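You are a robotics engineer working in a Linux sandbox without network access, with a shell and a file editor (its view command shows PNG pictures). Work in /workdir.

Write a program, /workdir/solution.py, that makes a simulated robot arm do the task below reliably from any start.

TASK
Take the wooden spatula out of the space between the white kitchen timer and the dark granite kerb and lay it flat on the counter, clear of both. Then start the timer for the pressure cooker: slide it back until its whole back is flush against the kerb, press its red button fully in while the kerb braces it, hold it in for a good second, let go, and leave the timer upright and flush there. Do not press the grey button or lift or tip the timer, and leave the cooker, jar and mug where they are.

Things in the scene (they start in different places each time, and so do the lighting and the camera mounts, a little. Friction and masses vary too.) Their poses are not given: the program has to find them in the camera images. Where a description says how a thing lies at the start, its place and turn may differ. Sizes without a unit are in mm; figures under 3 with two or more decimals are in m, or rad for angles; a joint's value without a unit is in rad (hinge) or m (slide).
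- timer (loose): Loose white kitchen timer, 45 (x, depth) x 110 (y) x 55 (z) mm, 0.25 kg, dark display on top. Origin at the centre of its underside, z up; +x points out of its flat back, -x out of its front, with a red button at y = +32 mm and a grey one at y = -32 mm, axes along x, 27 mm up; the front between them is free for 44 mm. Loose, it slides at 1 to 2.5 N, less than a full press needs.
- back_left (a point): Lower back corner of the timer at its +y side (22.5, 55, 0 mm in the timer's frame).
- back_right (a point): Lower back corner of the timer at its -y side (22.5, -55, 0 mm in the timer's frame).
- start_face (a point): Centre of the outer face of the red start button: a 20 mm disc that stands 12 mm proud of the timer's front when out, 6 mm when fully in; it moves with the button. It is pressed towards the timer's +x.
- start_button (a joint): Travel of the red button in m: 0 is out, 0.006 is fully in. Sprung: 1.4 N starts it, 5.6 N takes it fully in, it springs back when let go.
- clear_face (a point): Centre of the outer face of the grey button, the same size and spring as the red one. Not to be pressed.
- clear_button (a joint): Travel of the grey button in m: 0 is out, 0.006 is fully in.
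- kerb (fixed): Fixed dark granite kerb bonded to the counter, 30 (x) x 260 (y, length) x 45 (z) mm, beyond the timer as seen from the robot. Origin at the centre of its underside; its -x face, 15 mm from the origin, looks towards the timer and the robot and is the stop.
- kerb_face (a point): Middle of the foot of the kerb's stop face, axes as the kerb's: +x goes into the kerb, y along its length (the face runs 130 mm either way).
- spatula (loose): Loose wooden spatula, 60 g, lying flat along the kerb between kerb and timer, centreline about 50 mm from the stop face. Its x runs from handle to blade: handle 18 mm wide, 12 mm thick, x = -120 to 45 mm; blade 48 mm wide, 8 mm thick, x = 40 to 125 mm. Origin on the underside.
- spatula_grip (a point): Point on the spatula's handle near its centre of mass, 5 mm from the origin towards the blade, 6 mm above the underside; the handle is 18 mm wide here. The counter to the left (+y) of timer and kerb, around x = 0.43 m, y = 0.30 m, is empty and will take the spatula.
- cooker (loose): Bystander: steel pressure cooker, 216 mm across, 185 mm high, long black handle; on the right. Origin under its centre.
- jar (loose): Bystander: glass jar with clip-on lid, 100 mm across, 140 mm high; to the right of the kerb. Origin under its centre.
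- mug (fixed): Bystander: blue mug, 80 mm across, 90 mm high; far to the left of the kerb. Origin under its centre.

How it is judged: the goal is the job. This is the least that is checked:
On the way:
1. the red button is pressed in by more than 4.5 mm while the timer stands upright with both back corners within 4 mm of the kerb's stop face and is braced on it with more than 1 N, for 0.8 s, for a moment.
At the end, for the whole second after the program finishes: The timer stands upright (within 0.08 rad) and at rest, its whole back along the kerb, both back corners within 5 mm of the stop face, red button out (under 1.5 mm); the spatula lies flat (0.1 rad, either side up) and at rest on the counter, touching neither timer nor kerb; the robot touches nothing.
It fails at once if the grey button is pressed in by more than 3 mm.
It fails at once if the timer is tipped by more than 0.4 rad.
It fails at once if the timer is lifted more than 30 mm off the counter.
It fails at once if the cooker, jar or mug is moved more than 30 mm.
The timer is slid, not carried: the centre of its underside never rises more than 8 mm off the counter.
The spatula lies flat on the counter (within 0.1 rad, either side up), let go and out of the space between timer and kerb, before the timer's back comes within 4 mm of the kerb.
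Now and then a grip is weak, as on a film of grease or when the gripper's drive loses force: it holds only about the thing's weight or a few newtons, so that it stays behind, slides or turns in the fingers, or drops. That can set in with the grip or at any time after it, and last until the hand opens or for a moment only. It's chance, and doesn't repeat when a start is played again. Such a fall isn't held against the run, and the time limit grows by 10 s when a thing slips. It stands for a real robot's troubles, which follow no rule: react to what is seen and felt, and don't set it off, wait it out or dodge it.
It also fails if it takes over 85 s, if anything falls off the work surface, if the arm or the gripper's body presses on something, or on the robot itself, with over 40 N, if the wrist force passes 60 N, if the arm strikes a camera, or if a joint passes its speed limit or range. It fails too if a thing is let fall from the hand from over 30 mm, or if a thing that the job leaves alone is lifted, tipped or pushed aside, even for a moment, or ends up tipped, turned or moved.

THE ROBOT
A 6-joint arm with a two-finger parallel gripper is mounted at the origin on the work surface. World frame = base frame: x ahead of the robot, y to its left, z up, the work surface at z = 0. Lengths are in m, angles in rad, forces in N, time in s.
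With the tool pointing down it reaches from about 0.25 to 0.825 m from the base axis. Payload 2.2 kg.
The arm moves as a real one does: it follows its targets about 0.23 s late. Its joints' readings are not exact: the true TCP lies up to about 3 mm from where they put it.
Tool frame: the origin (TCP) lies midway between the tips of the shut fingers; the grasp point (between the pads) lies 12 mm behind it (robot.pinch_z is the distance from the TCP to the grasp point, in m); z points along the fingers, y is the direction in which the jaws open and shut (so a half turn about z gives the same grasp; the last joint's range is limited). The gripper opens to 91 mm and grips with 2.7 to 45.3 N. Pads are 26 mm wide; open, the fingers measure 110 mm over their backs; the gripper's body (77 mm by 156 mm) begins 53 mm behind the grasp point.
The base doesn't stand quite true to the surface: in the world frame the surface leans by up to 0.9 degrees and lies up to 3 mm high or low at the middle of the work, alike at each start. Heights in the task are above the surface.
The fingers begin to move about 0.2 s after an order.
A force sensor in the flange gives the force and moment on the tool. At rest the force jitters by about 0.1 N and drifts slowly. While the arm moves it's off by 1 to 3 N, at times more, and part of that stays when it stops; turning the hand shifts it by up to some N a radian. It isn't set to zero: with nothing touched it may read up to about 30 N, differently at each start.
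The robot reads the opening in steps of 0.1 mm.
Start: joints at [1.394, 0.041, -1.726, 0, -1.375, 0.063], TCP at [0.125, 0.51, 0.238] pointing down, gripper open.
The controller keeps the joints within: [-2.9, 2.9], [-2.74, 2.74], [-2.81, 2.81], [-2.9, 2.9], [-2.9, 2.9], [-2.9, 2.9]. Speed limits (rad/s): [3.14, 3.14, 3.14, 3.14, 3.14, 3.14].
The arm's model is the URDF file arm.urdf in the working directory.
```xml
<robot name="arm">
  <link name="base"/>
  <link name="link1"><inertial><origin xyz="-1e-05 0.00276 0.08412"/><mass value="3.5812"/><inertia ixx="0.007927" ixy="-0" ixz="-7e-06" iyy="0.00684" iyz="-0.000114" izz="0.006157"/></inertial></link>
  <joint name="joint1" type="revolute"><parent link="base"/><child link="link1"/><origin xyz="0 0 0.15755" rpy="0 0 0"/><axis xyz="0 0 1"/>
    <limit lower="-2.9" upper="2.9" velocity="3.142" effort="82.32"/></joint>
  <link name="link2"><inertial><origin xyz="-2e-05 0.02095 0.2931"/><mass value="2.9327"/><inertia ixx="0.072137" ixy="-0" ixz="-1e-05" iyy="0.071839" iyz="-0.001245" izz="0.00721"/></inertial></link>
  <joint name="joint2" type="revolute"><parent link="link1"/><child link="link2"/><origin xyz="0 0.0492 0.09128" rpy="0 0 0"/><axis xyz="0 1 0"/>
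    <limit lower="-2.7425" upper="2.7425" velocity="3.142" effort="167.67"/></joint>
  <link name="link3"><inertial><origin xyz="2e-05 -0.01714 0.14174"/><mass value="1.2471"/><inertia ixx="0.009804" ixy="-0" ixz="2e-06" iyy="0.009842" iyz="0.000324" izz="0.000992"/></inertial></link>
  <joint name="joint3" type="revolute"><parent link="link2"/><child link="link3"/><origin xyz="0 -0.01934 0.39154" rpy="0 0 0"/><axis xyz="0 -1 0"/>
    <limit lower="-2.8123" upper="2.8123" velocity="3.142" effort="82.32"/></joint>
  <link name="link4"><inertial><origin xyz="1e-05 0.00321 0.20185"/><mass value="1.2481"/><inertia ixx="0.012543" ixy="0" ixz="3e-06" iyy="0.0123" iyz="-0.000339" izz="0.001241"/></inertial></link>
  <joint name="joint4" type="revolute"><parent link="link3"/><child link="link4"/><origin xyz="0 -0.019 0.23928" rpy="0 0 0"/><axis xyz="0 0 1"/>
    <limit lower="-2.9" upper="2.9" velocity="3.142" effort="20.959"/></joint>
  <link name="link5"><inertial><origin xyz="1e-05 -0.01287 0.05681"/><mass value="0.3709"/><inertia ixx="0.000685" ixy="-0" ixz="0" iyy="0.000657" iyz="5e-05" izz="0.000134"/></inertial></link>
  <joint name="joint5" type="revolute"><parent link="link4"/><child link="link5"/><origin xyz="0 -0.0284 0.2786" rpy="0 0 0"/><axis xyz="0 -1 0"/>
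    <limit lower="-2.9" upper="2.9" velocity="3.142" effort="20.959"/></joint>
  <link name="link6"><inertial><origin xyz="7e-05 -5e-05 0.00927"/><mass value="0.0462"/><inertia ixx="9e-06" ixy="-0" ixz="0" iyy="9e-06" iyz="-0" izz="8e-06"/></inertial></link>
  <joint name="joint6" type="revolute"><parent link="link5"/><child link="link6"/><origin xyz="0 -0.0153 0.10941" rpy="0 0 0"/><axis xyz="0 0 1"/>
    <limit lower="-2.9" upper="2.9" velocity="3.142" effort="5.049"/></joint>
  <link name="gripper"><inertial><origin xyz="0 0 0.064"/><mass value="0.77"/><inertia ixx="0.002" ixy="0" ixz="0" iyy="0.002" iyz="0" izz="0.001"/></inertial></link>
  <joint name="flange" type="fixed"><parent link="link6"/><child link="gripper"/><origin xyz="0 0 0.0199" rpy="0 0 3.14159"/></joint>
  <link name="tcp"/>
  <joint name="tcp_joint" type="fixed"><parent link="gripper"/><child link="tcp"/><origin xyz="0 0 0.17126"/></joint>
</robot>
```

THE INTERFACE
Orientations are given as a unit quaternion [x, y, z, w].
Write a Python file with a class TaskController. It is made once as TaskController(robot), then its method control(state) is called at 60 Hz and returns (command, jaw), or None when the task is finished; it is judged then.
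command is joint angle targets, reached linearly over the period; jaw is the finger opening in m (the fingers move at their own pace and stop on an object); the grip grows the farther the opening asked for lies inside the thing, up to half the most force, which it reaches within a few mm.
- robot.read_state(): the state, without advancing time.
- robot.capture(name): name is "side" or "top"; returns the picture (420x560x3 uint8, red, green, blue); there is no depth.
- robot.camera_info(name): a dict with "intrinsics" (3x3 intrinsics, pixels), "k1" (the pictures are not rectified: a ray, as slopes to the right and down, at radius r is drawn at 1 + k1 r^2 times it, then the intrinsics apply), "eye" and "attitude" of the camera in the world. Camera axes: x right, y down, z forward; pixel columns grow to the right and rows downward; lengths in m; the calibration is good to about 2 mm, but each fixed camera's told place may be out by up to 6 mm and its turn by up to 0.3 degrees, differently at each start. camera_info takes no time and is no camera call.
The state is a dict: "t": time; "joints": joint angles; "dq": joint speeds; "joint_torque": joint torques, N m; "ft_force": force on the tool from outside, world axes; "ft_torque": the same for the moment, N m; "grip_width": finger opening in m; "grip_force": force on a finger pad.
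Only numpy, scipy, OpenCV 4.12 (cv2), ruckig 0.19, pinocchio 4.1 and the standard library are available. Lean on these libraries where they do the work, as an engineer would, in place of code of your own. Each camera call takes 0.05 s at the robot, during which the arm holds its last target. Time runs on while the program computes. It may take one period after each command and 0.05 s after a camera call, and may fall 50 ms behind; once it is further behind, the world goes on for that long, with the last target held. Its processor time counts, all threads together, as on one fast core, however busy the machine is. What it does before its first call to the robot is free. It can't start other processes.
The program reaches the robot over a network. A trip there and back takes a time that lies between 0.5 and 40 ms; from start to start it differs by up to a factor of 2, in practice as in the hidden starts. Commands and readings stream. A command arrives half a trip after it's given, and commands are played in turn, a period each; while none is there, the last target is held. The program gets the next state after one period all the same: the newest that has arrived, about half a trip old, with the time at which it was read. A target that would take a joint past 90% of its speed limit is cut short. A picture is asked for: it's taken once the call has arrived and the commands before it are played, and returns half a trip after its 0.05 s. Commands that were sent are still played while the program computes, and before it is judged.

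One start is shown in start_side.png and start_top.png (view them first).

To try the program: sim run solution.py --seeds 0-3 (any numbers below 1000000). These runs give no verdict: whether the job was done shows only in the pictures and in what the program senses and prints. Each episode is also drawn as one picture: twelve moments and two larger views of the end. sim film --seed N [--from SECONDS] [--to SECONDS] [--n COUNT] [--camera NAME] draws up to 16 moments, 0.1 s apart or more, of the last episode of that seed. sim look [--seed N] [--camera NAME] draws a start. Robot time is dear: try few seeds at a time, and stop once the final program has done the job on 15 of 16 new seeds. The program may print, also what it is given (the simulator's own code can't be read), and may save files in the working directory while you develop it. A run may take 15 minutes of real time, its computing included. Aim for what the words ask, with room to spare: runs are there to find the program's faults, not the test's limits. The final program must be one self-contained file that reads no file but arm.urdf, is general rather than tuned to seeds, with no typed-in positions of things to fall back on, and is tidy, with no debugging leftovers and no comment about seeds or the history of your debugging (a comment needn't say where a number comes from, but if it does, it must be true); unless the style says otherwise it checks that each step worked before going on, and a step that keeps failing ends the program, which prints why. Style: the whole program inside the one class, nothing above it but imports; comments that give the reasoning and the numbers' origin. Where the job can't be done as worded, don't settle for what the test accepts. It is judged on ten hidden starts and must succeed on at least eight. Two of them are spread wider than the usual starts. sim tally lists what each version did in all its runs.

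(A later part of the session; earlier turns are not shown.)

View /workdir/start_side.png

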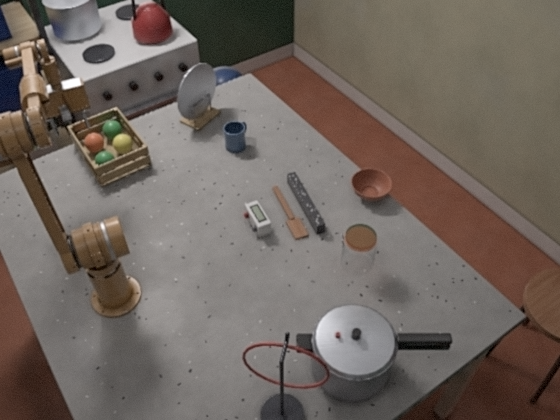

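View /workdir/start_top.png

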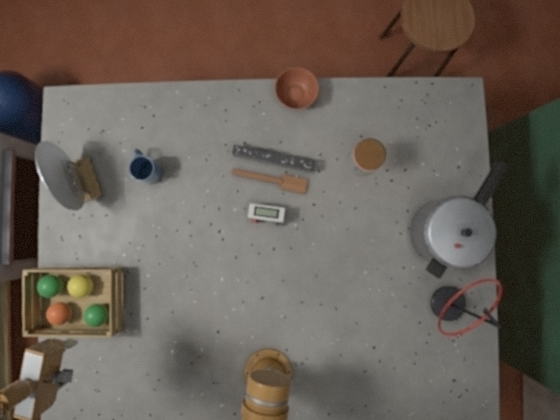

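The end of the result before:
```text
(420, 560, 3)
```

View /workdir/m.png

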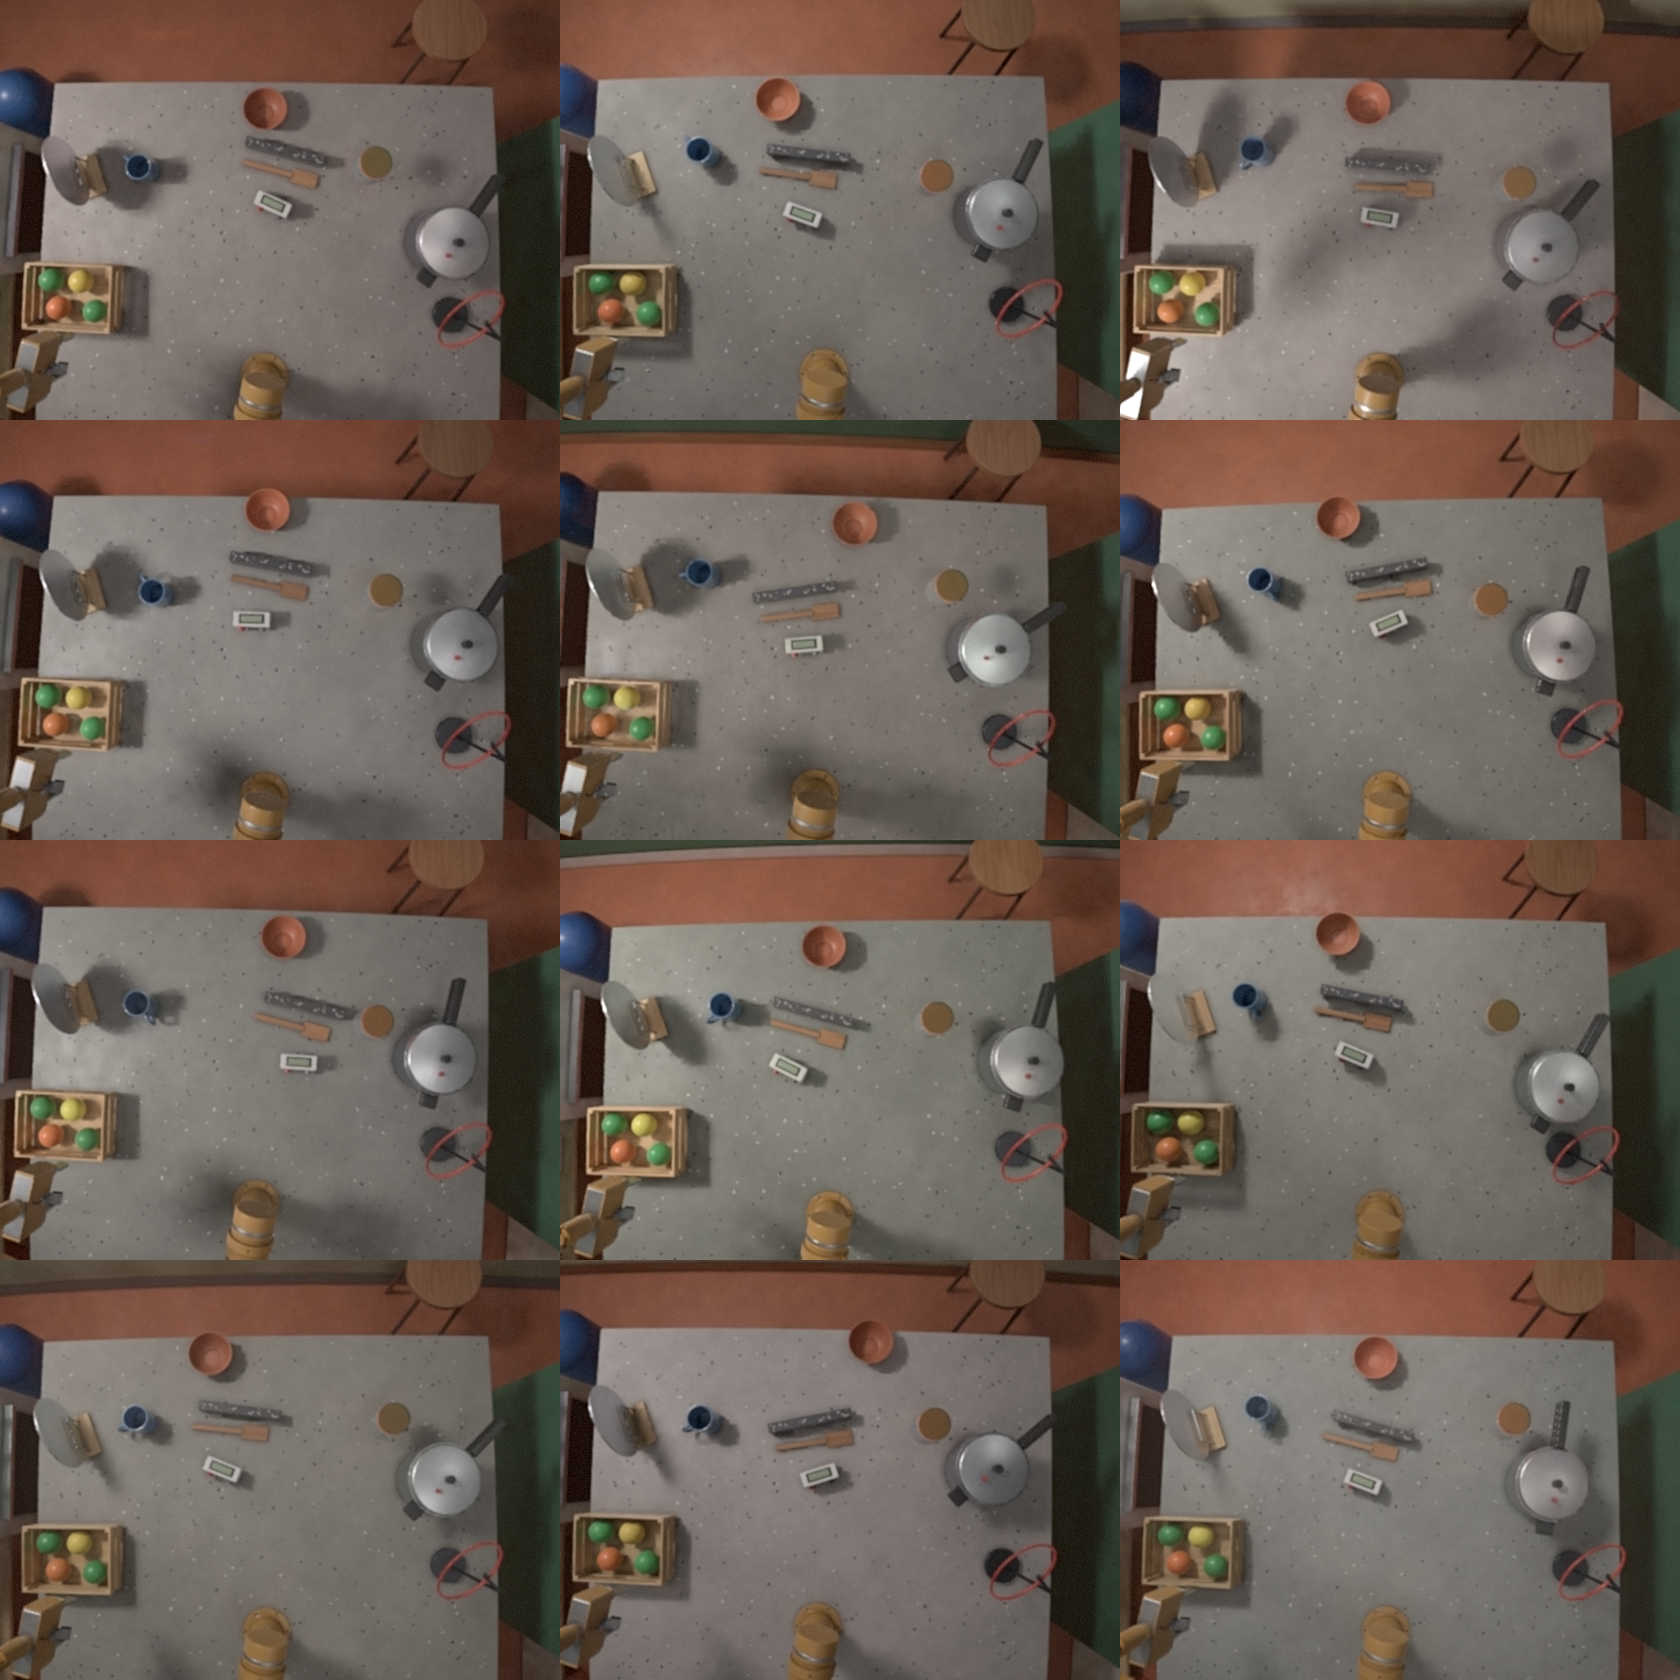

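```bash
cd /workdir; cat > viz.py <<'E'
import numpy as np,cv2,pickle,glob
from scipy.spatial.transform import Rotation as Rot
def proj(info,P):
    R=Rot.from_quat(info['attitude']).as_matrix()
    c=(np.asarray(P)-info['eye'])@R
    s=c[...,:2]/c[...,2:]
    s=s*(1+info['k1']*(s**2).sum(-1,keepdims=True))
    K=info['intrinsics']
    return s*[K[0,0],K[1,1]]+K[:2,2]
if __name__=="__main__":
    rows=[]
    for f in sorted(glob.glob('data/p_*')):
        d=pickle.load(open(f,'rb'));r=[]
        for c in('top','side'):
            u,v=proj(d[c+'_info'],[.55,-.03,0]).astype(int)
            print(np.std(d[c][0].astype(float)-d[c][1])/1.41)
            im=d[c][0][v-50:v+50,u-75:u+75,::-1]
            r.append(cv2.resize(im,None,fx=5,fy=5,interpolation=cv2.INTER_CUBIC))
        rows.append(np.hstack(r))
    cv2.imwrite('m.png',np.vstack(rows))
E
python viz.py
```

View /workdir/m.png

```text
1.8944237331571385
1.8767069032408945
1.9084474537789127
1.8325126765203783
1.80954790433081
1.9470636858600736
1.6909319309478457
1.8208245256995361
```

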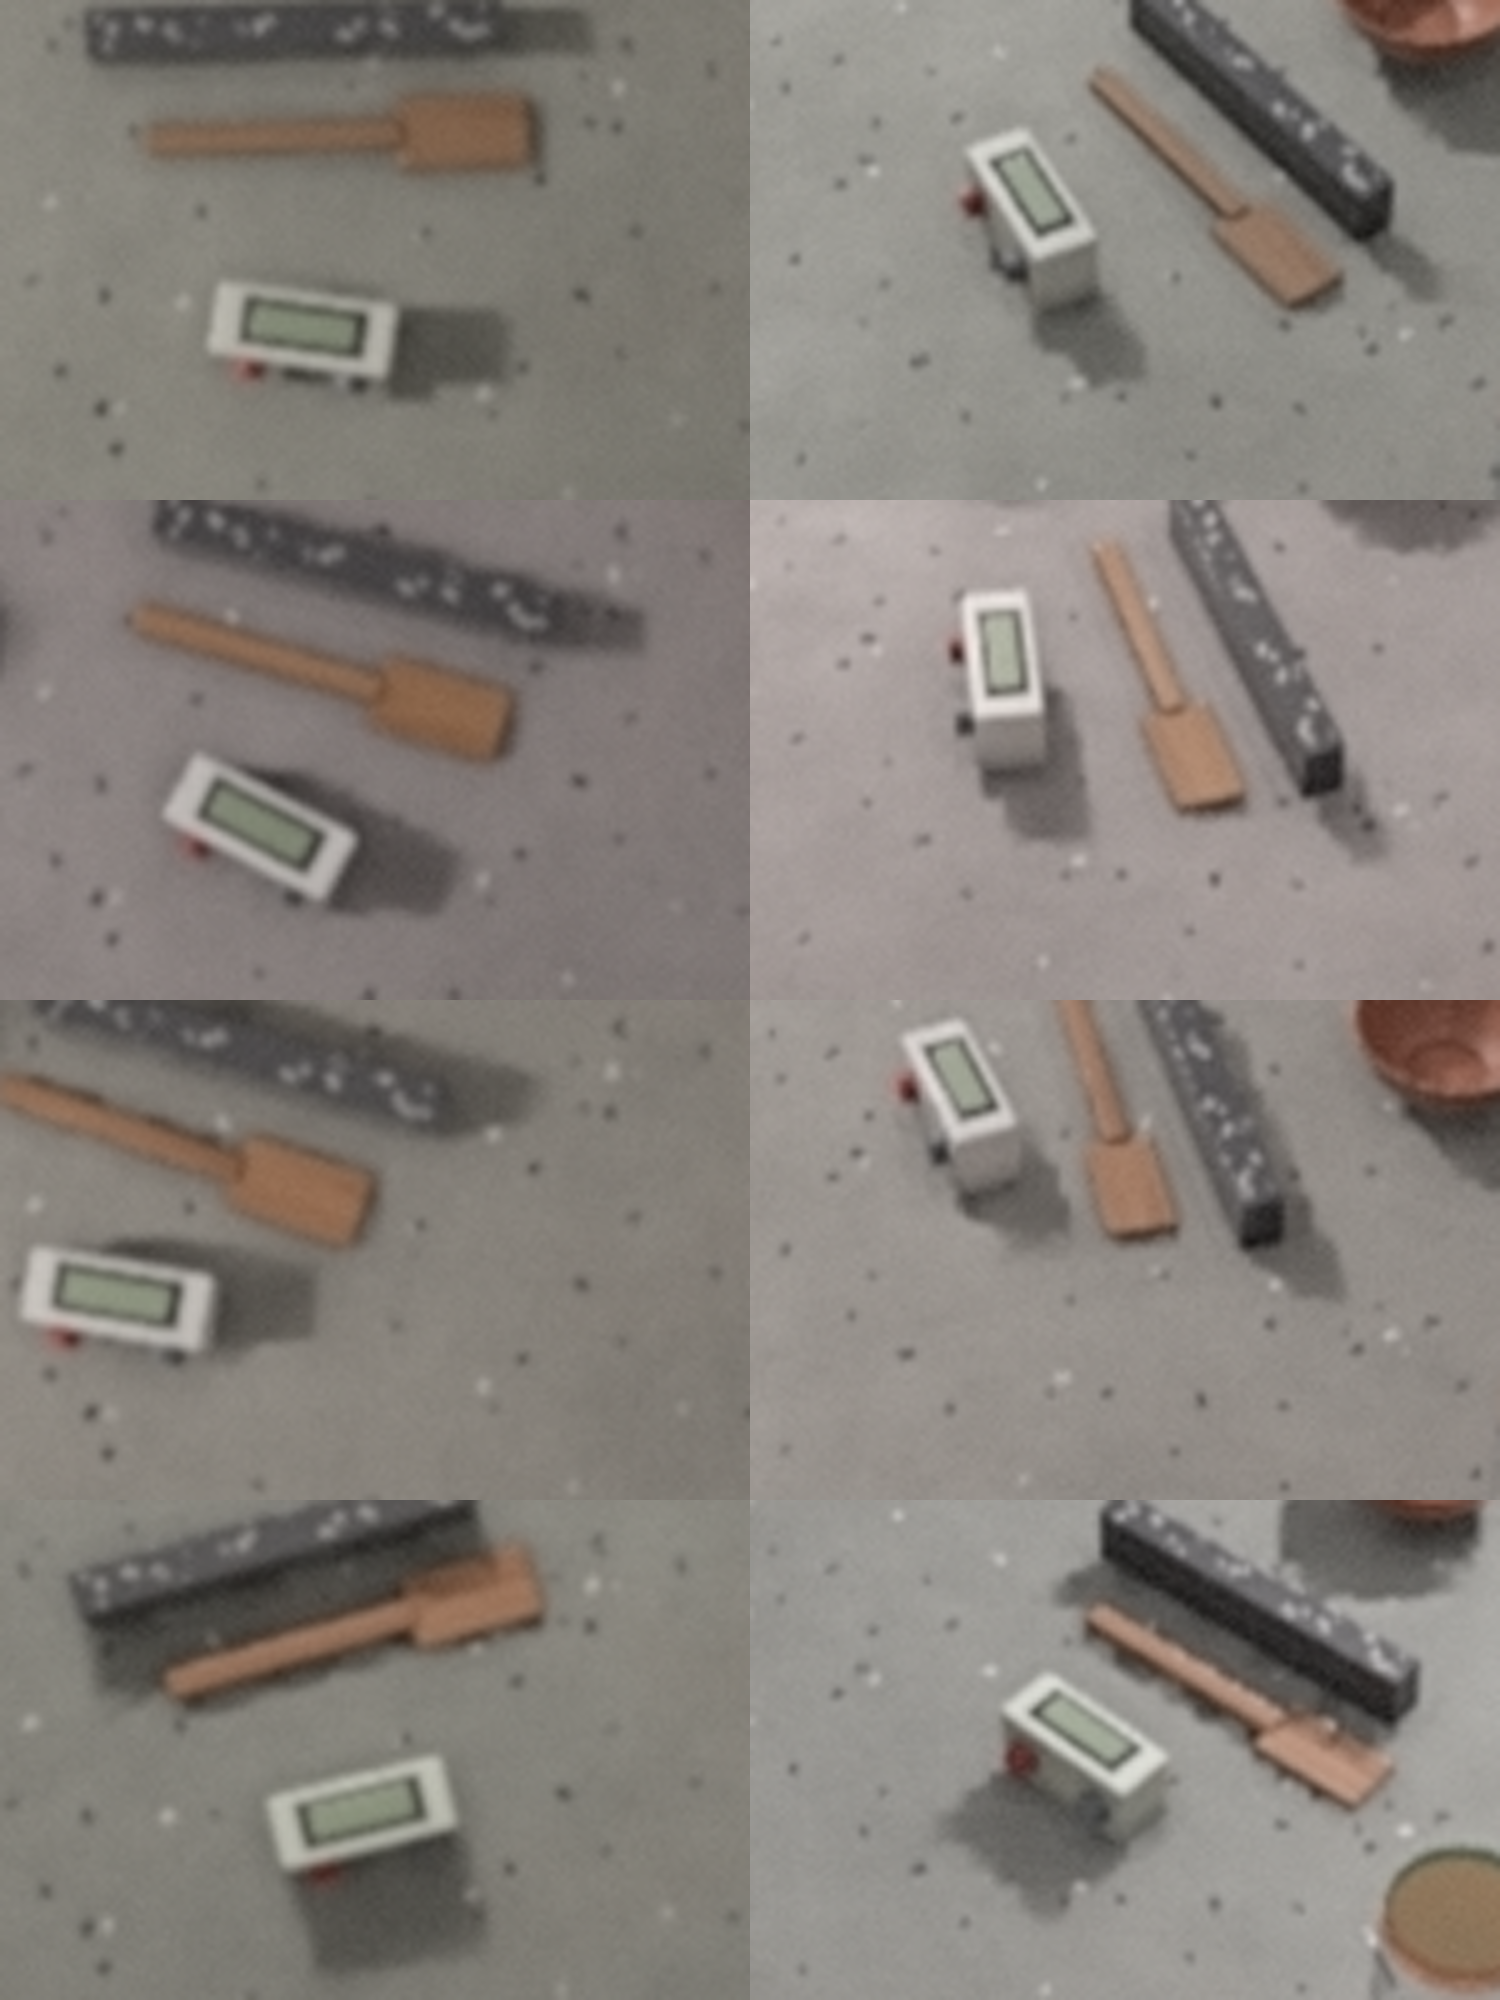

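```bash
cd /workdir; cat > probe2.py <<'E'
import numpy as np, pickle, time, os, pinocchio as pin
from scipy.spatial.transform import Rotation as Rot
class TaskController:
    def __init__(s, robot):
        s.r=robot; s.m=pin.buildModelFromUrdf('arm.urdf'); s.d=s.m.createData(); s.f=s.m.getFrameId('tcp')
        s.g=s.run(); s.log=[]; s.pics=[]; s.jaw=0.09; s.q=None
    def fk(s,q):
        pin.framesForwardKinematics(s.m,s.d,q); M=s.d.oMf[s.f]; return M.translation.copy(),M.rotation.copy()
    def ik(s,p,R):
        q=s.q.copy()
        for _ in range(4):
            a,B=s.fk(q); e=np.r_[p-a,pin.log3(R@B.T)]
            q+=np.linalg.solve(pin.computeFrameJacobian(s.m,s.d,q,s.f,pin.LOCAL_WORLD_ALIGNED),e)
        s.q=q
    def mv(s,p,R,T):
        a,B=s.fk(s.q); w=pin.log3(R@B.T); n=int(T*60)
        for i in range(1,n+1):
            u=i/n;u=u**3*(10-15*u+6*u*u); s.ik(a+(np.array(p)-a)*u,pin.exp3(w*u)@B); yield
    def w(s,T):
        for _ in range(int(T*60)): yield
    def snap(s):
        s.pics.append(dict(top=s.r.capture('top'),side=s.r.capture('side'),pose=s.fk(s.st['joints']),w=s.st['grip_width']))
    def run(s):
        print(s.fk(s.q)); s.snap()
        O=lambda yaw,tilt:(Rot.from_euler('y',-tilt)*Rot.from_euler('z',yaw)*Rot.from_euler('y',np.pi)).as_matrix()
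        yield from s.mv([.33,0.2,.2],O(0,0),2.0)
        yield from s.mv([.33,0.0,.03],O(0,0),1.5); yield from s.w(.6); s.snap(); print(s.q)
        s.jaw=0; yield from s.w(1.3); s.snap()
        z=.012
        yield from s.mv([.33,0.0,z],O(0,0),.7); yield from s.w(.5)
        f0=s.st['ft_force'].copy()
        while s.st['ft_force'][2]-f0[2]<5 and z>-.012:
            z-=.006/60; s.ik(np.array([.33,0,z]),O(0,0)); yield
        yield from s.w(1.)
        yield from s.mv([.33,0.0,.03],O(0,0),.7)
        yield from s.mv([.33,0.0,.03],O(np.pi/2,0),1.5); yield from s.w(.5); s.snap(); print(s.q)
        s.jaw=0.06; yield from s.w(1.); s.snap()
        yield from s.mv([.38,0.1,.03],O(0,.35),1.5); yield from s.w(.5); s.snap(); print(s.q)
        s.jaw=0.0; yield from s.w(1.); s.snap()
        pickle.dump(dict(log=s.log,pics=s.pics,top_info=s.r.camera_info('top'),side_info=s.r.camera_info('side')),open('data/m.pkl','wb'))
    def control(s,st):
        s.st=st
        if s.q is None: s.q=st['joints'].copy()
        s.log.append(np.r_[st['t'],s.fk(s.q)[0],s.fk(st['joints'])[0],st['ft_force'],st['grip_width'],st['grip_force']])
        try: next(s.g)
        except StopIteration: return None
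        return s.q,s.jaw
E
sim run probe2.py --seeds 0; python -c "
from viz import *
d=pickle.load(open('data/m.pkl','rb'));rows=[]
for c in('top','side'):
  r=[]
  for p in d['pics'][1:]:
    uv=proj(d[c+'_info'],p['pose'][0]);u,v=uv.astype(int)
    im=cv2.resize(p[c][v-70:v+30,u-50:u+50,::-1],None,fx=6,fy=6,interpolation=cv2.INTER_CUBIC)
    cv2.circle(im,tuple(((uv-[u-50,v-70]+.5)*6).astype(int)),3,(0,255,0),-1);r.append(im)
  rows+=[np.hstack(r[:3]),np.hstack(r[3:])]
cv2.imwrite('m.png',np.vstack(rows[1:]))
np.set_printoptions(suppress=True,precision=2,linewidth=150)
L=np.array(d['log']);L[:,1:7]*=1000;L[:,10]*=1000
print(L[::10])
"
```

View /workdir/m.png

```text
seed 0: ran (18.07 s)
  peaks (forces smoothed over 0.04 s; joint_speed as a share of its limit): {'wrist_N': 28.6, 'joint_speed': 0.76}
  printed:
    (array([0.12458641, 0.5095955 , 0.23767293]), array([[ 2.37485114e-01,  9.71391086e-01, -4.23897475e-04],
           [ 9.71389812e-01, -2.37485489e-01, -1.57315580e-03],
           [-1.62881902e-03, -3.81686038e-05, -9.99998673e-01]]))
    [ 9.96801420e-02 -2.45457589e-01 -2.42952631e+00 -3.71002228e-18
     -9.57523937e-01 -3.04190986e+00]
    [ 9.96801420e-02 -2.45457589e-01 -2.42952631e+00  1.55876811e-16
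     -9.57523937e-01 -4.61270618e+00]
    [ 0.45309894 -0.32161539 -2.55109534 -0.26452496 -0.61153234 -2.49437914]
seed 0 drawn, picture: /workdir/pics/film_5_0.png
1 run
[[  0.   124.59 509.6  ... -16.26  91.36   0.  ]
 [  0.28 125.63 508.02 ... -16.19  91.36   0.  ]
 [  0.44 131.88 498.61 ... -16.46  90.12   0.  ]
 ...
 [ 16.18 380.   100.   ... -19.69  30.59   0.  ]
 [ 16.35 380.   100.   ... -19.59  12.05   0.  ]
 [ 16.52 380.   100.   ... -19.38   0.62   0.  ]]
```

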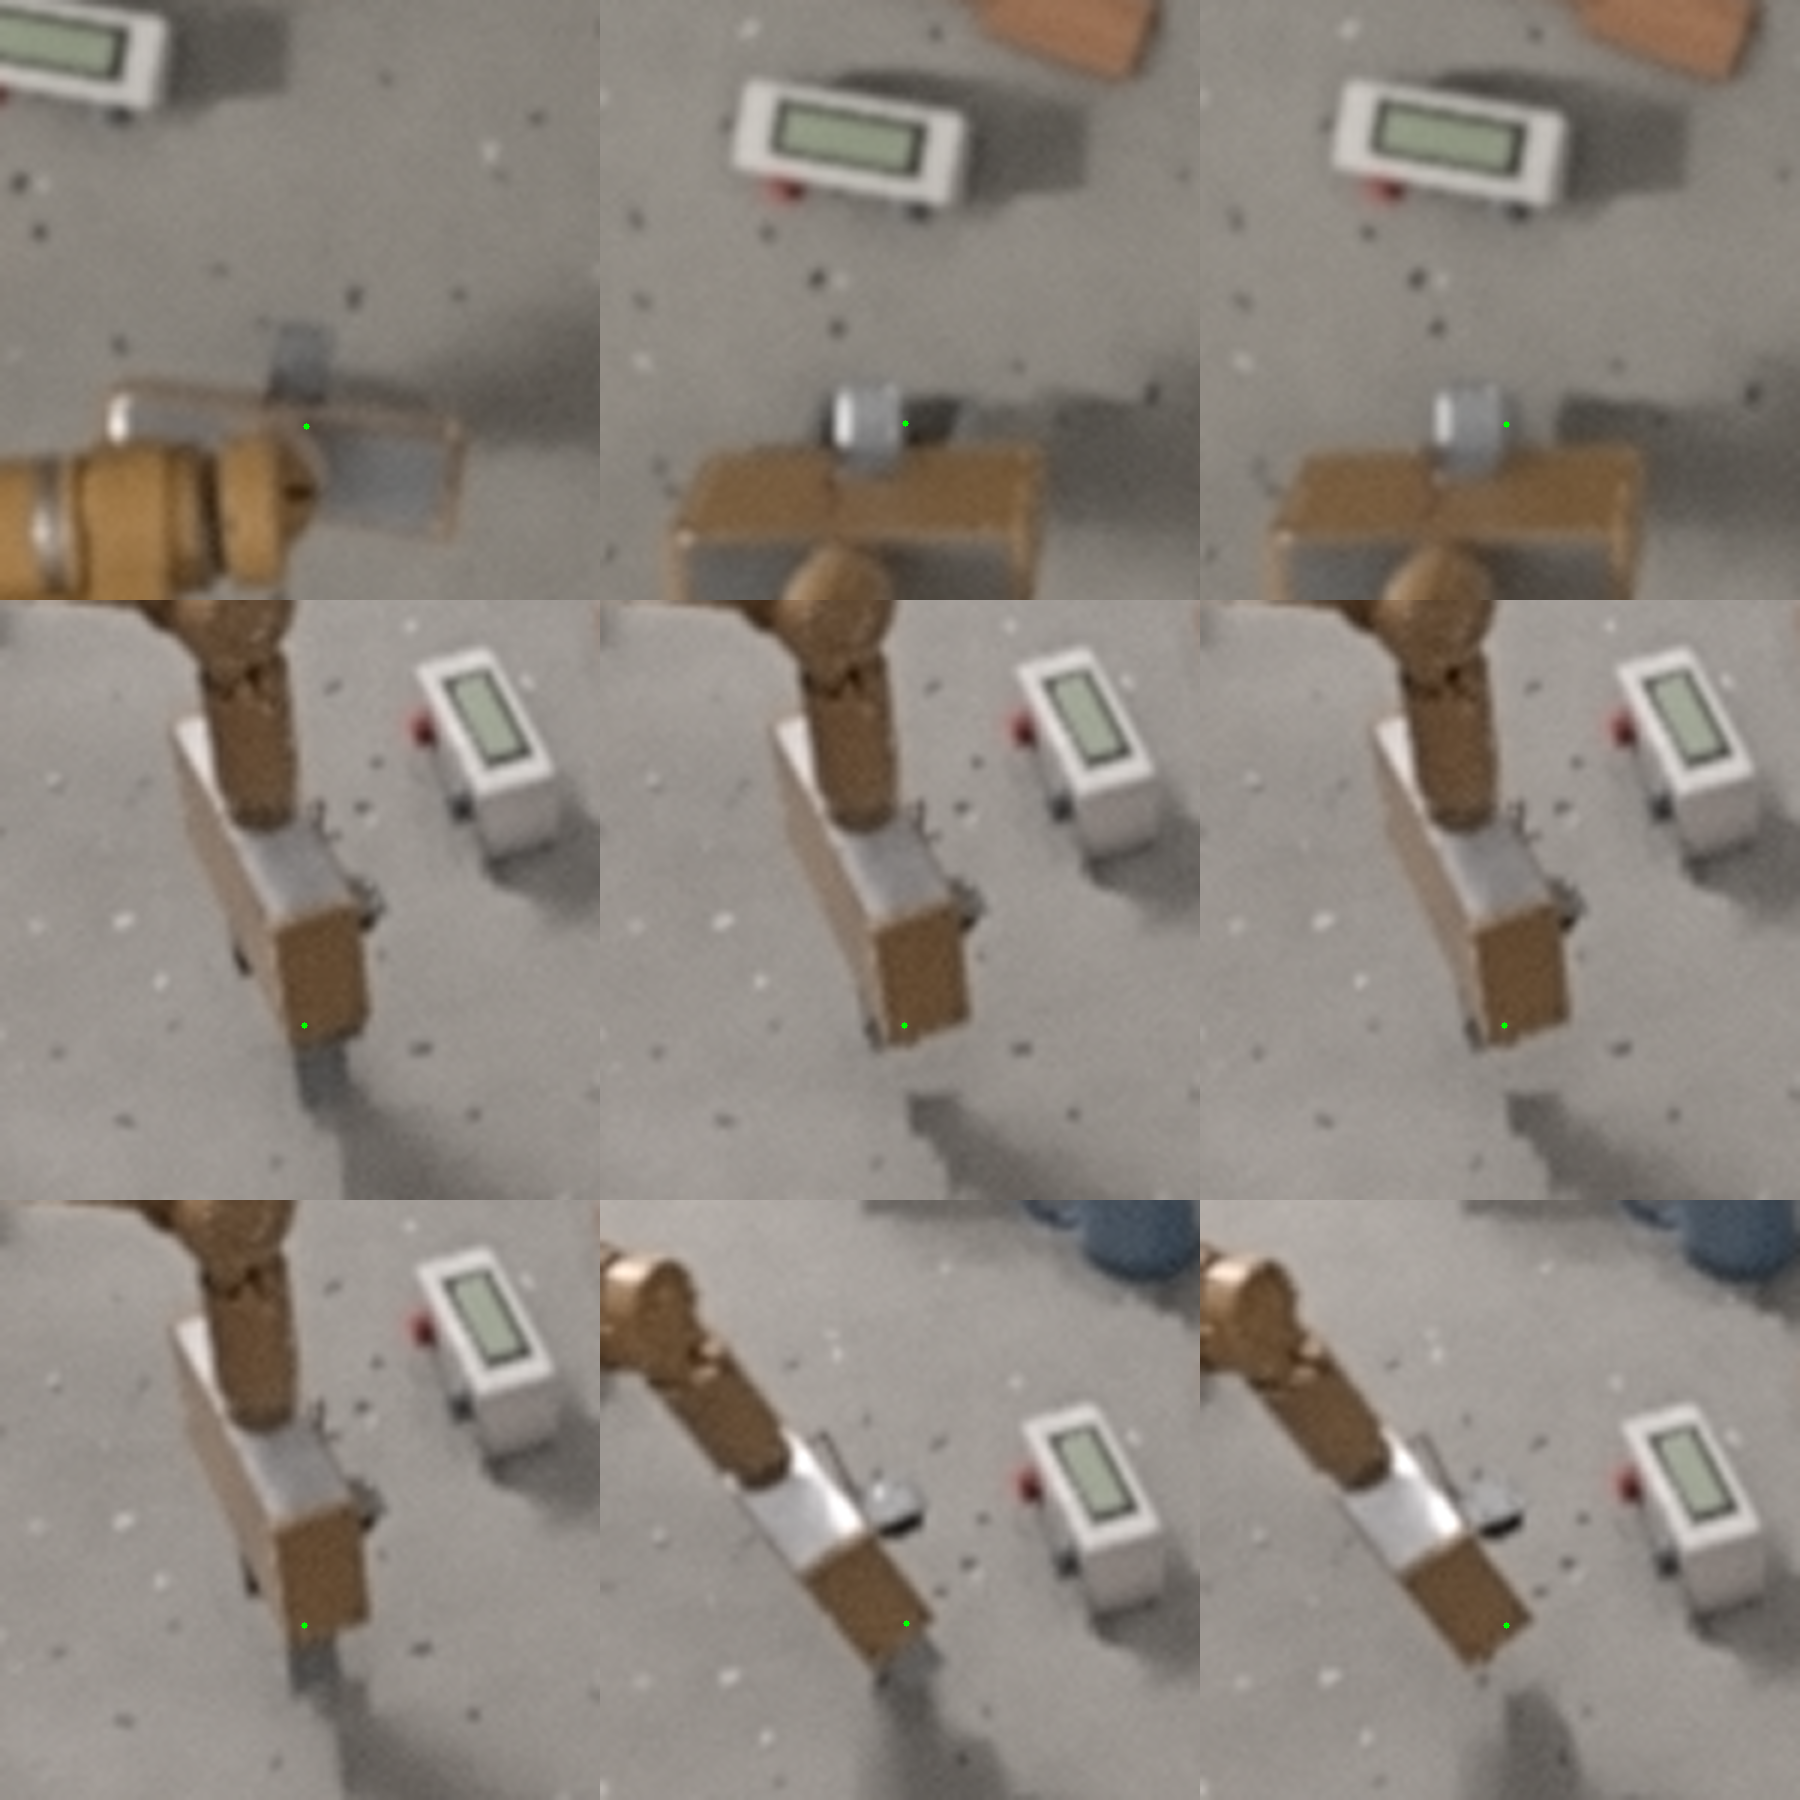

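```bash
cd /workdir; python -c "
from viz import *
d=pickle.load(open('data/m.pkl','rb'))
np.set_printoptions(suppress=True,precision=2,linewidth=150,threshold=100000)
L=np.array(d['log']);L[:,1:7]*=1000;L[:,10]*=1000
print(L[:720:8])
"; sim film --seed 0 --camera foo
```

View /workdir/pics/film_5_0.png

```text
[[  0.   124.59 509.6  237.67 124.59 509.6  237.67   5.1    9.71 -16.26  91.36   0.  ]
 [  0.24 125.14 508.77 237.57 124.57 509.58 237.66   5.1    9.69 -16.24  91.36   0.  ]
 [  0.38 128.53 503.65 236.95 124.58 509.55 237.62   4.88   9.97 -15.79  90.43   0.  ]
 [  0.51 136.48 491.66 235.49 125.9  509.13 238.92   4.15  10.64 -16.29  90.02   0.  ]
 [  0.64 149.62 471.87 233.08 131.07 501.5  239.01   3.61  11.65 -15.85  90.02   0.  ]
 [  0.78 167.7  444.62 229.77 140.79 487.17 237.29   1.4   10.81 -15.32  90.02   0.  ]
 [  0.91 189.79 411.32 225.71 155.59 465.54 234.79   1.37   9.61 -17.5   90.02   0.  ]
 [  1.04 214.49 374.09 221.18 175.05 437.15 231.6    0.43  11.06 -15.45  90.02   0.  ]
 [  1.18 240.09 335.51 216.49 198.12 403.38 227.69  -1.59   8.12 -16.19  90.02   0.  ]
 [  1.31 264.79 298.28 211.96 223.19 366.5  223.33  -6.28   8.74 -17.22  90.02   0.  ]
 [  1.44 286.89 264.98 207.91 248.48 328.94 218.8   -4.97   4.43 -16.7   90.02   0.  ]
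 [  1.57 304.97 237.73 204.59 272.15 293.33 214.4   -7.03   4.86 -16.43  90.02   0.  ]
 [  1.71 318.1  217.93 202.18 292.73 261.98 210.49  -5.93   3.09 -16.57  90.02   0.  ]
 [  1.84 326.05 205.95 200.72 309.03 236.81 207.42  -6.97   0.92 -16.64  90.02   0.  ]
 [  1.98 329.45 200.83 200.1  320.43 218.89 205.19  -7.32  -0.96 -16.26  90.02   0.  ]
 [  2.11 330.   200.   200.   327.11 208.36 203.99  -7.47  -0.4  -16.29  90.02   0.  ]
 [  2.24 330.   198.78 198.96 330.06 203.74 203.4   -7.51  -1.06 -16.    90.02   0.  ]
 [  2.38 330.   191.55 192.81 330.34 201.17 201.19  -8.    -1.06 -16.45  90.02   0.  ]
 [  2.51 330.   175.63 179.28 330.28 196.57 197.05  -8.06  -1.13 -16.54  90.02   0.  ]
 [  2.64 330.   151.23 158.54 330.37 185.79 187.85  -7.3   -0.5  -16.07  90.02   0.  ]
 [  2.77 330.   120.66 132.56 330.62 167.   171.96  -6.51   0.1  -17.5   90.02   0.  ]
 [  2.91 330.    87.54 104.41 331.07 141.32 150.19  -6.71  -1.47 -16.25  90.02   0.  ]
 [  3.04 330.    55.96  77.57 331.41 110.78 124.34  -7.79  -0.85 -14.89  90.02   0.  ]
 [  3.17 330.    29.74  55.28 332.25  79.28  99.12  -7.92  -1.26 -17.16  90.02   0.  ]
 [  3.31 330.    11.58  39.85 332.1   50.17  74.59  -6.12  -2.26 -16.72  90.02   0.  ]
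 [  3.44 330.     2.31  31.96 331.41  27.76  55.54  -7.62  -0.45 -15.42  90.02   0.  ]
 [  3.58 330.     0.02  30.02 330.92  12.7   42.73  -7.17  -0.41 -16.64  90.02   0.  ]
 [  3.71 330.    -0.    30.   330.5    4.5   35.1   -7.41  -0.28 -16.44  90.02   0.  ]
 [  3.84 330.    -0.    30.   330.3    1.44  31.79  -7.28   0.47 -16.1   90.02   0.  ]
 [  3.98 330.    -0.    30.   330.27   0.6   30.73  -7.43   0.63 -16.05  90.02   0.  ]
 [  4.11 330.    -0.    30.   330.2    0.34  30.33  -7.4    1.05 -15.97  90.02   0.  ]
 [  4.36 330.    -0.    30.   330.07   0.14  30.08  -7.27   1.   -16.32  90.02   0.  ]
 [  4.49 330.    -0.    30.   330.05   0.08  30.06  -7.47   0.99 -16.48  90.02   0.  ]
 [  4.62 330.    -0.    30.   330.     0.04  30.01  -7.51   0.7  -16.23  83.94   0.  ]
 [  4.76 330.    -0.    30.   330.03   0.03  30.01  -7.37   0.85 -16.37  69.83   0.  ]
 [  4.89 330.    -0.    30.   330.01   0.02  30.    -7.28   0.88 -16.43  55.     0.  ]
 [  5.03 330.    -0.    30.   329.98   0.03  29.99  -7.52   0.92 -16.28  40.27   0.  ]
 [  5.16 330.    -0.    30.   329.99   0.02  30.    -7.63   0.76 -16.26  25.44   0.  ]
 [  5.29 330.    -0.    30.   329.99   0.01  30.    -7.5    0.82 -15.98  10.61   0.  ]
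 [  5.42 330.    -0.    30.   329.98   0.03  29.99  -7.39   0.72 -16.18   0.93   0.  ]
 [  5.56 330.    -0.    30.   330.01   0.04  30.01  -7.25   0.76 -16.12   0.41   0.  ]
 [  5.81 330.    -0.    29.87 330.03   0.04  30.02  -7.28   1.2  -16.31   0.41   0.  ]
 [  5.94 330.    -0.    27.4  329.99   0.04  29.99  -7.42   0.87 -16.37   0.41   0.  ]
 [  6.08 330.    -0.    21.8  330.45   0.06  29.44  -7.53   1.02 -16.     0.41   0.  ]
 [  6.21 330.    -0.    15.78 330.16   0.04  26.21  -7.64   0.14 -15.83   0.41   0.  ]
 [  6.34 330.    -0.    12.42 329.9    0.02  21.01  -7.46   0.46 -15.86   0.41   0.  ]
 [  6.47 330.    -0.    12.   329.74   0.    16.03  -7.78   0.93 -15.72   0.41   0.  ]
 [  6.61 330.    -0.    12.   329.69  -0.02  13.2   -7.44   0.69 -16.29   0.41   0.  ]
 [  6.74 330.    -0.    12.   329.92   0.01  12.36  -7.46   0.87 -16.02   0.41   0.  ]
 [  6.88 330.    -0.    12.   330.04   0.03  12.17  -7.61   0.63 -16.1    0.41   0.  ]
 [  7.01 330.     0.    11.6  330.05   0.04  12.09  -7.53   0.64 -15.9    0.41   0.  ]
 [  7.14 330.    -0.    10.8  330.07   0.03  11.97  -7.51   0.85 -15.73   0.41   0.  ]
 [  7.28 330.    -0.    10.   330.05   0.02  11.48  -7.26   0.8  -16.4    0.41   0.  ]
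 [  7.41 330.     0.     9.2  330.     0.03  10.74  -7.6    0.55 -15.93   0.41   0.  ]
 [  7.54 330.     0.     8.4  330.     0.02   9.96  -6.95   1.2  -15.98   0.41   0.  ]
 [  7.67 330.     0.     7.6  329.98   0.01   9.15  -7.33   0.77 -16.04   0.41   0.  ]
 [  7.81 330.    -0.     6.8  329.97   0.01   8.35  -6.94   0.75 -16.33   0.41   0.  ]
 [  7.94 330.    -0.     6.   329.99   0.01   7.56  -7.21   0.85 -15.89   0.41   0.  ]
 [  8.07 330.     0.     5.2  329.98   0.02   6.77  -6.96   1.05 -16.     0.41   0.  ]
 [  8.21 330.     0.     4.4  330.     0.03   5.98  -7.56   0.75 -15.56   0.41   0.  ]
 [  8.34 330.    -0.     3.6  330.01   0.03   5.17  -7.66   0.42 -15.23   0.41   0.  ]
 [  8.47 330.    -0.     2.8  329.98   0.     4.35  -7.48   0.36 -15.6    0.41   0.  ]
 [  8.61 330.    -0.     2.   330.03   0.02   3.64  -8.79   0.45 -12.3    0.41   1.7 ]
 [  8.74 330.    -0.     1.9  330.01   0.02   3.57 -11.39   1.58   3.04   0.41   9.46]
 [  8.88 330.    -0.     1.9  330.02   0.02   3.57 -12.68   1.94   9.45   0.41  12.82]
 [  9.01 330.    -0.     1.9  329.99   0.01   3.55 -13.04   2.32  11.32   0.41  13.66]
 [  9.14 330.    -0.     1.9  329.98   0.02   3.54 -13.15   2.52  11.98   0.41  13.88]
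 [  9.28 330.    -0.     1.9  329.99   0.03   3.55 -13.14   2.48  12.14   0.41  13.94]
 [  9.41 330.    -0.     1.9  330.01   0.01   3.57 -13.24   2.39  12.     0.41  13.95]
 [  9.54 330.    -0.     1.9  330.     0.01   3.55 -13.14   2.32  11.87   0.41  13.97]
 [  9.68 330.    -0.     1.99 330.     0.     3.54 -13.36   2.06  11.95   0.41  13.97]
 [  9.81 330.    -0.     5.17 330.     0.02   3.55 -13.27   2.11  12.05   0.41  13.97]
 [  9.94 330.    -0.    13.46 330.     0.01   3.55 -13.03   2.32  11.88   0.41  13.97]
 [ 10.07 330.    -0.    23.08 329.89   0.02   4.62  -7.12   1.14 -16.49   0.41   0.  ]
 [ 10.21 330.     0.    29.   326.69  -0.32  10.62  -8.01   0.93 -16.75   0.41   0.  ]
 [ 10.34 330.     0.    30.   325.65  -0.41  18.57  -7.81   0.13 -16.98   0.41   0.  ]
 [ 10.47 330.     0.    30.   328.28  -0.15  25.7   -6.93   0.62 -16.03   0.41   0.  ]
 [ 10.61 330.    -0.    30.   329.28  -0.05  28.5   -7.37   0.14 -16.45   0.41   0.  ]
 [ 10.74 330.     0.    30.   329.51  -0.02  29.3   -7.28   0.25 -16.22   0.41   0.  ]
 [ 10.88 330.     0.    30.   329.74  -0.02  29.67  -7.47   0.55 -16.19   0.41   0.  ]
 [ 11.01 330.     0.    30.   329.89   0.02  29.85  -7.41   0.59 -16.54   0.41   0.  ]
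 [ 11.14 330.     0.    30.   329.95   0.01  29.93  -7.86   0.35 -16.36   0.41   0.  ]
 [ 11.28 330.    -0.    30.   329.96   0.03  29.96  -7.87   0.55 -16.64   0.41   0.  ]
 [ 11.41 330.    -0.    30.   330.02   0.02  30.01  -7.5    0.29 -16.56   0.41   0.  ]
 [ 11.54 330.    -0.    30.   329.99   0.02  30.    -7.64   0.52 -16.72   0.41   0.  ]
 [ 11.68 330.     0.    30.   329.99   0.02  30.    -7.75   0.19 -16.61   0.41   0.  ]
 [ 11.81 330.     0.    30.   330.04   0.02  30.02  -7.62   0.57 -16.65   0.41   0.  ]
 [ 11.94 330.     0.    30.   329.98   0.02  30.    -7.64   0.86 -16.59   0.41   0.  ]
 [ 12.07 330.     0.    30.   329.99   0.01  29.99  -7.63   0.76 -16.59   0.41   0.  ]
 [ 12.21 330.     0.    30.   329.97   0.04  29.99  -7.89   0.56 -16.4    0.41   0.  ]]
refused: cameras: side, top
```

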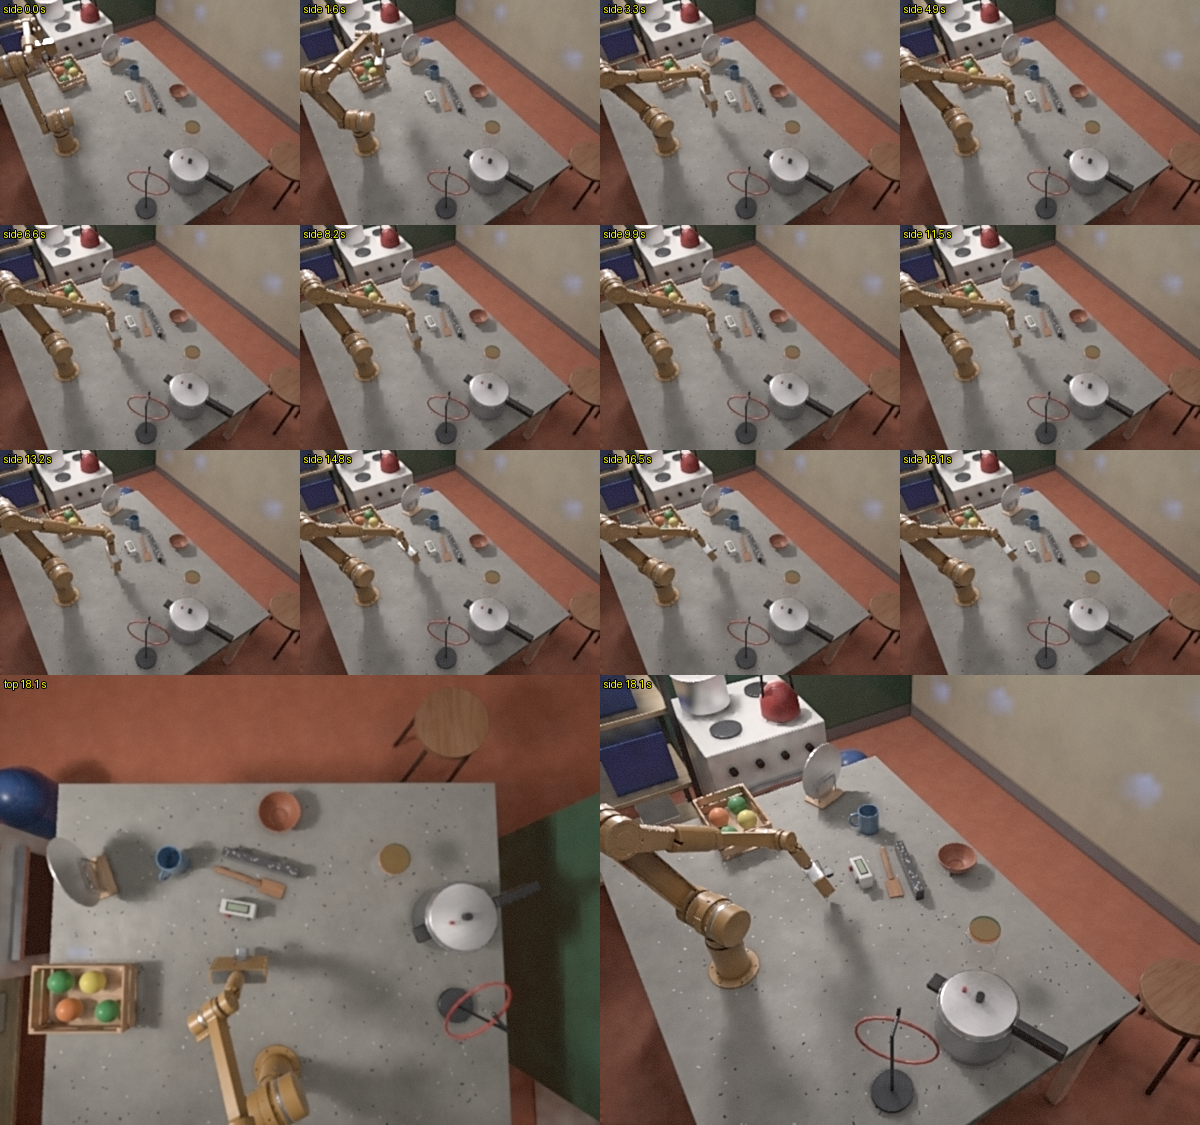

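```bash
cd /workdir; cat > v2.py <<'E'
from viz import *
rows=[]
for f in sorted(glob.glob('data/p_*')):
    d=pickle.load(open(f,'rb'));r=[]
    for c in('top','side'):
        u,v=proj(d[c+'_info'],[.57,0.03,0]).astype(int)
        im=np.mean(d[c],0)[v-55:v+55,u-75:u+75].astype(np.float32)
        R,G,B=cv2.split(cv2.GaussianBlur(im,(0,0),.7))
        for a in (np.log(B/R),np.log(B/G)):
            a=np.clip((a-np.median(a))*700+128,0,255).astype(np.uint8)
            r.append(cv2.resize(a,None,fx=3,fy=3,interpolation=cv2.INTER_CUBIC))
    rows.append(np.hstack(r))
cv2.imwrite('m.png',np.vstack(rows))
E
python v2.py
```

View /workdir/m.png

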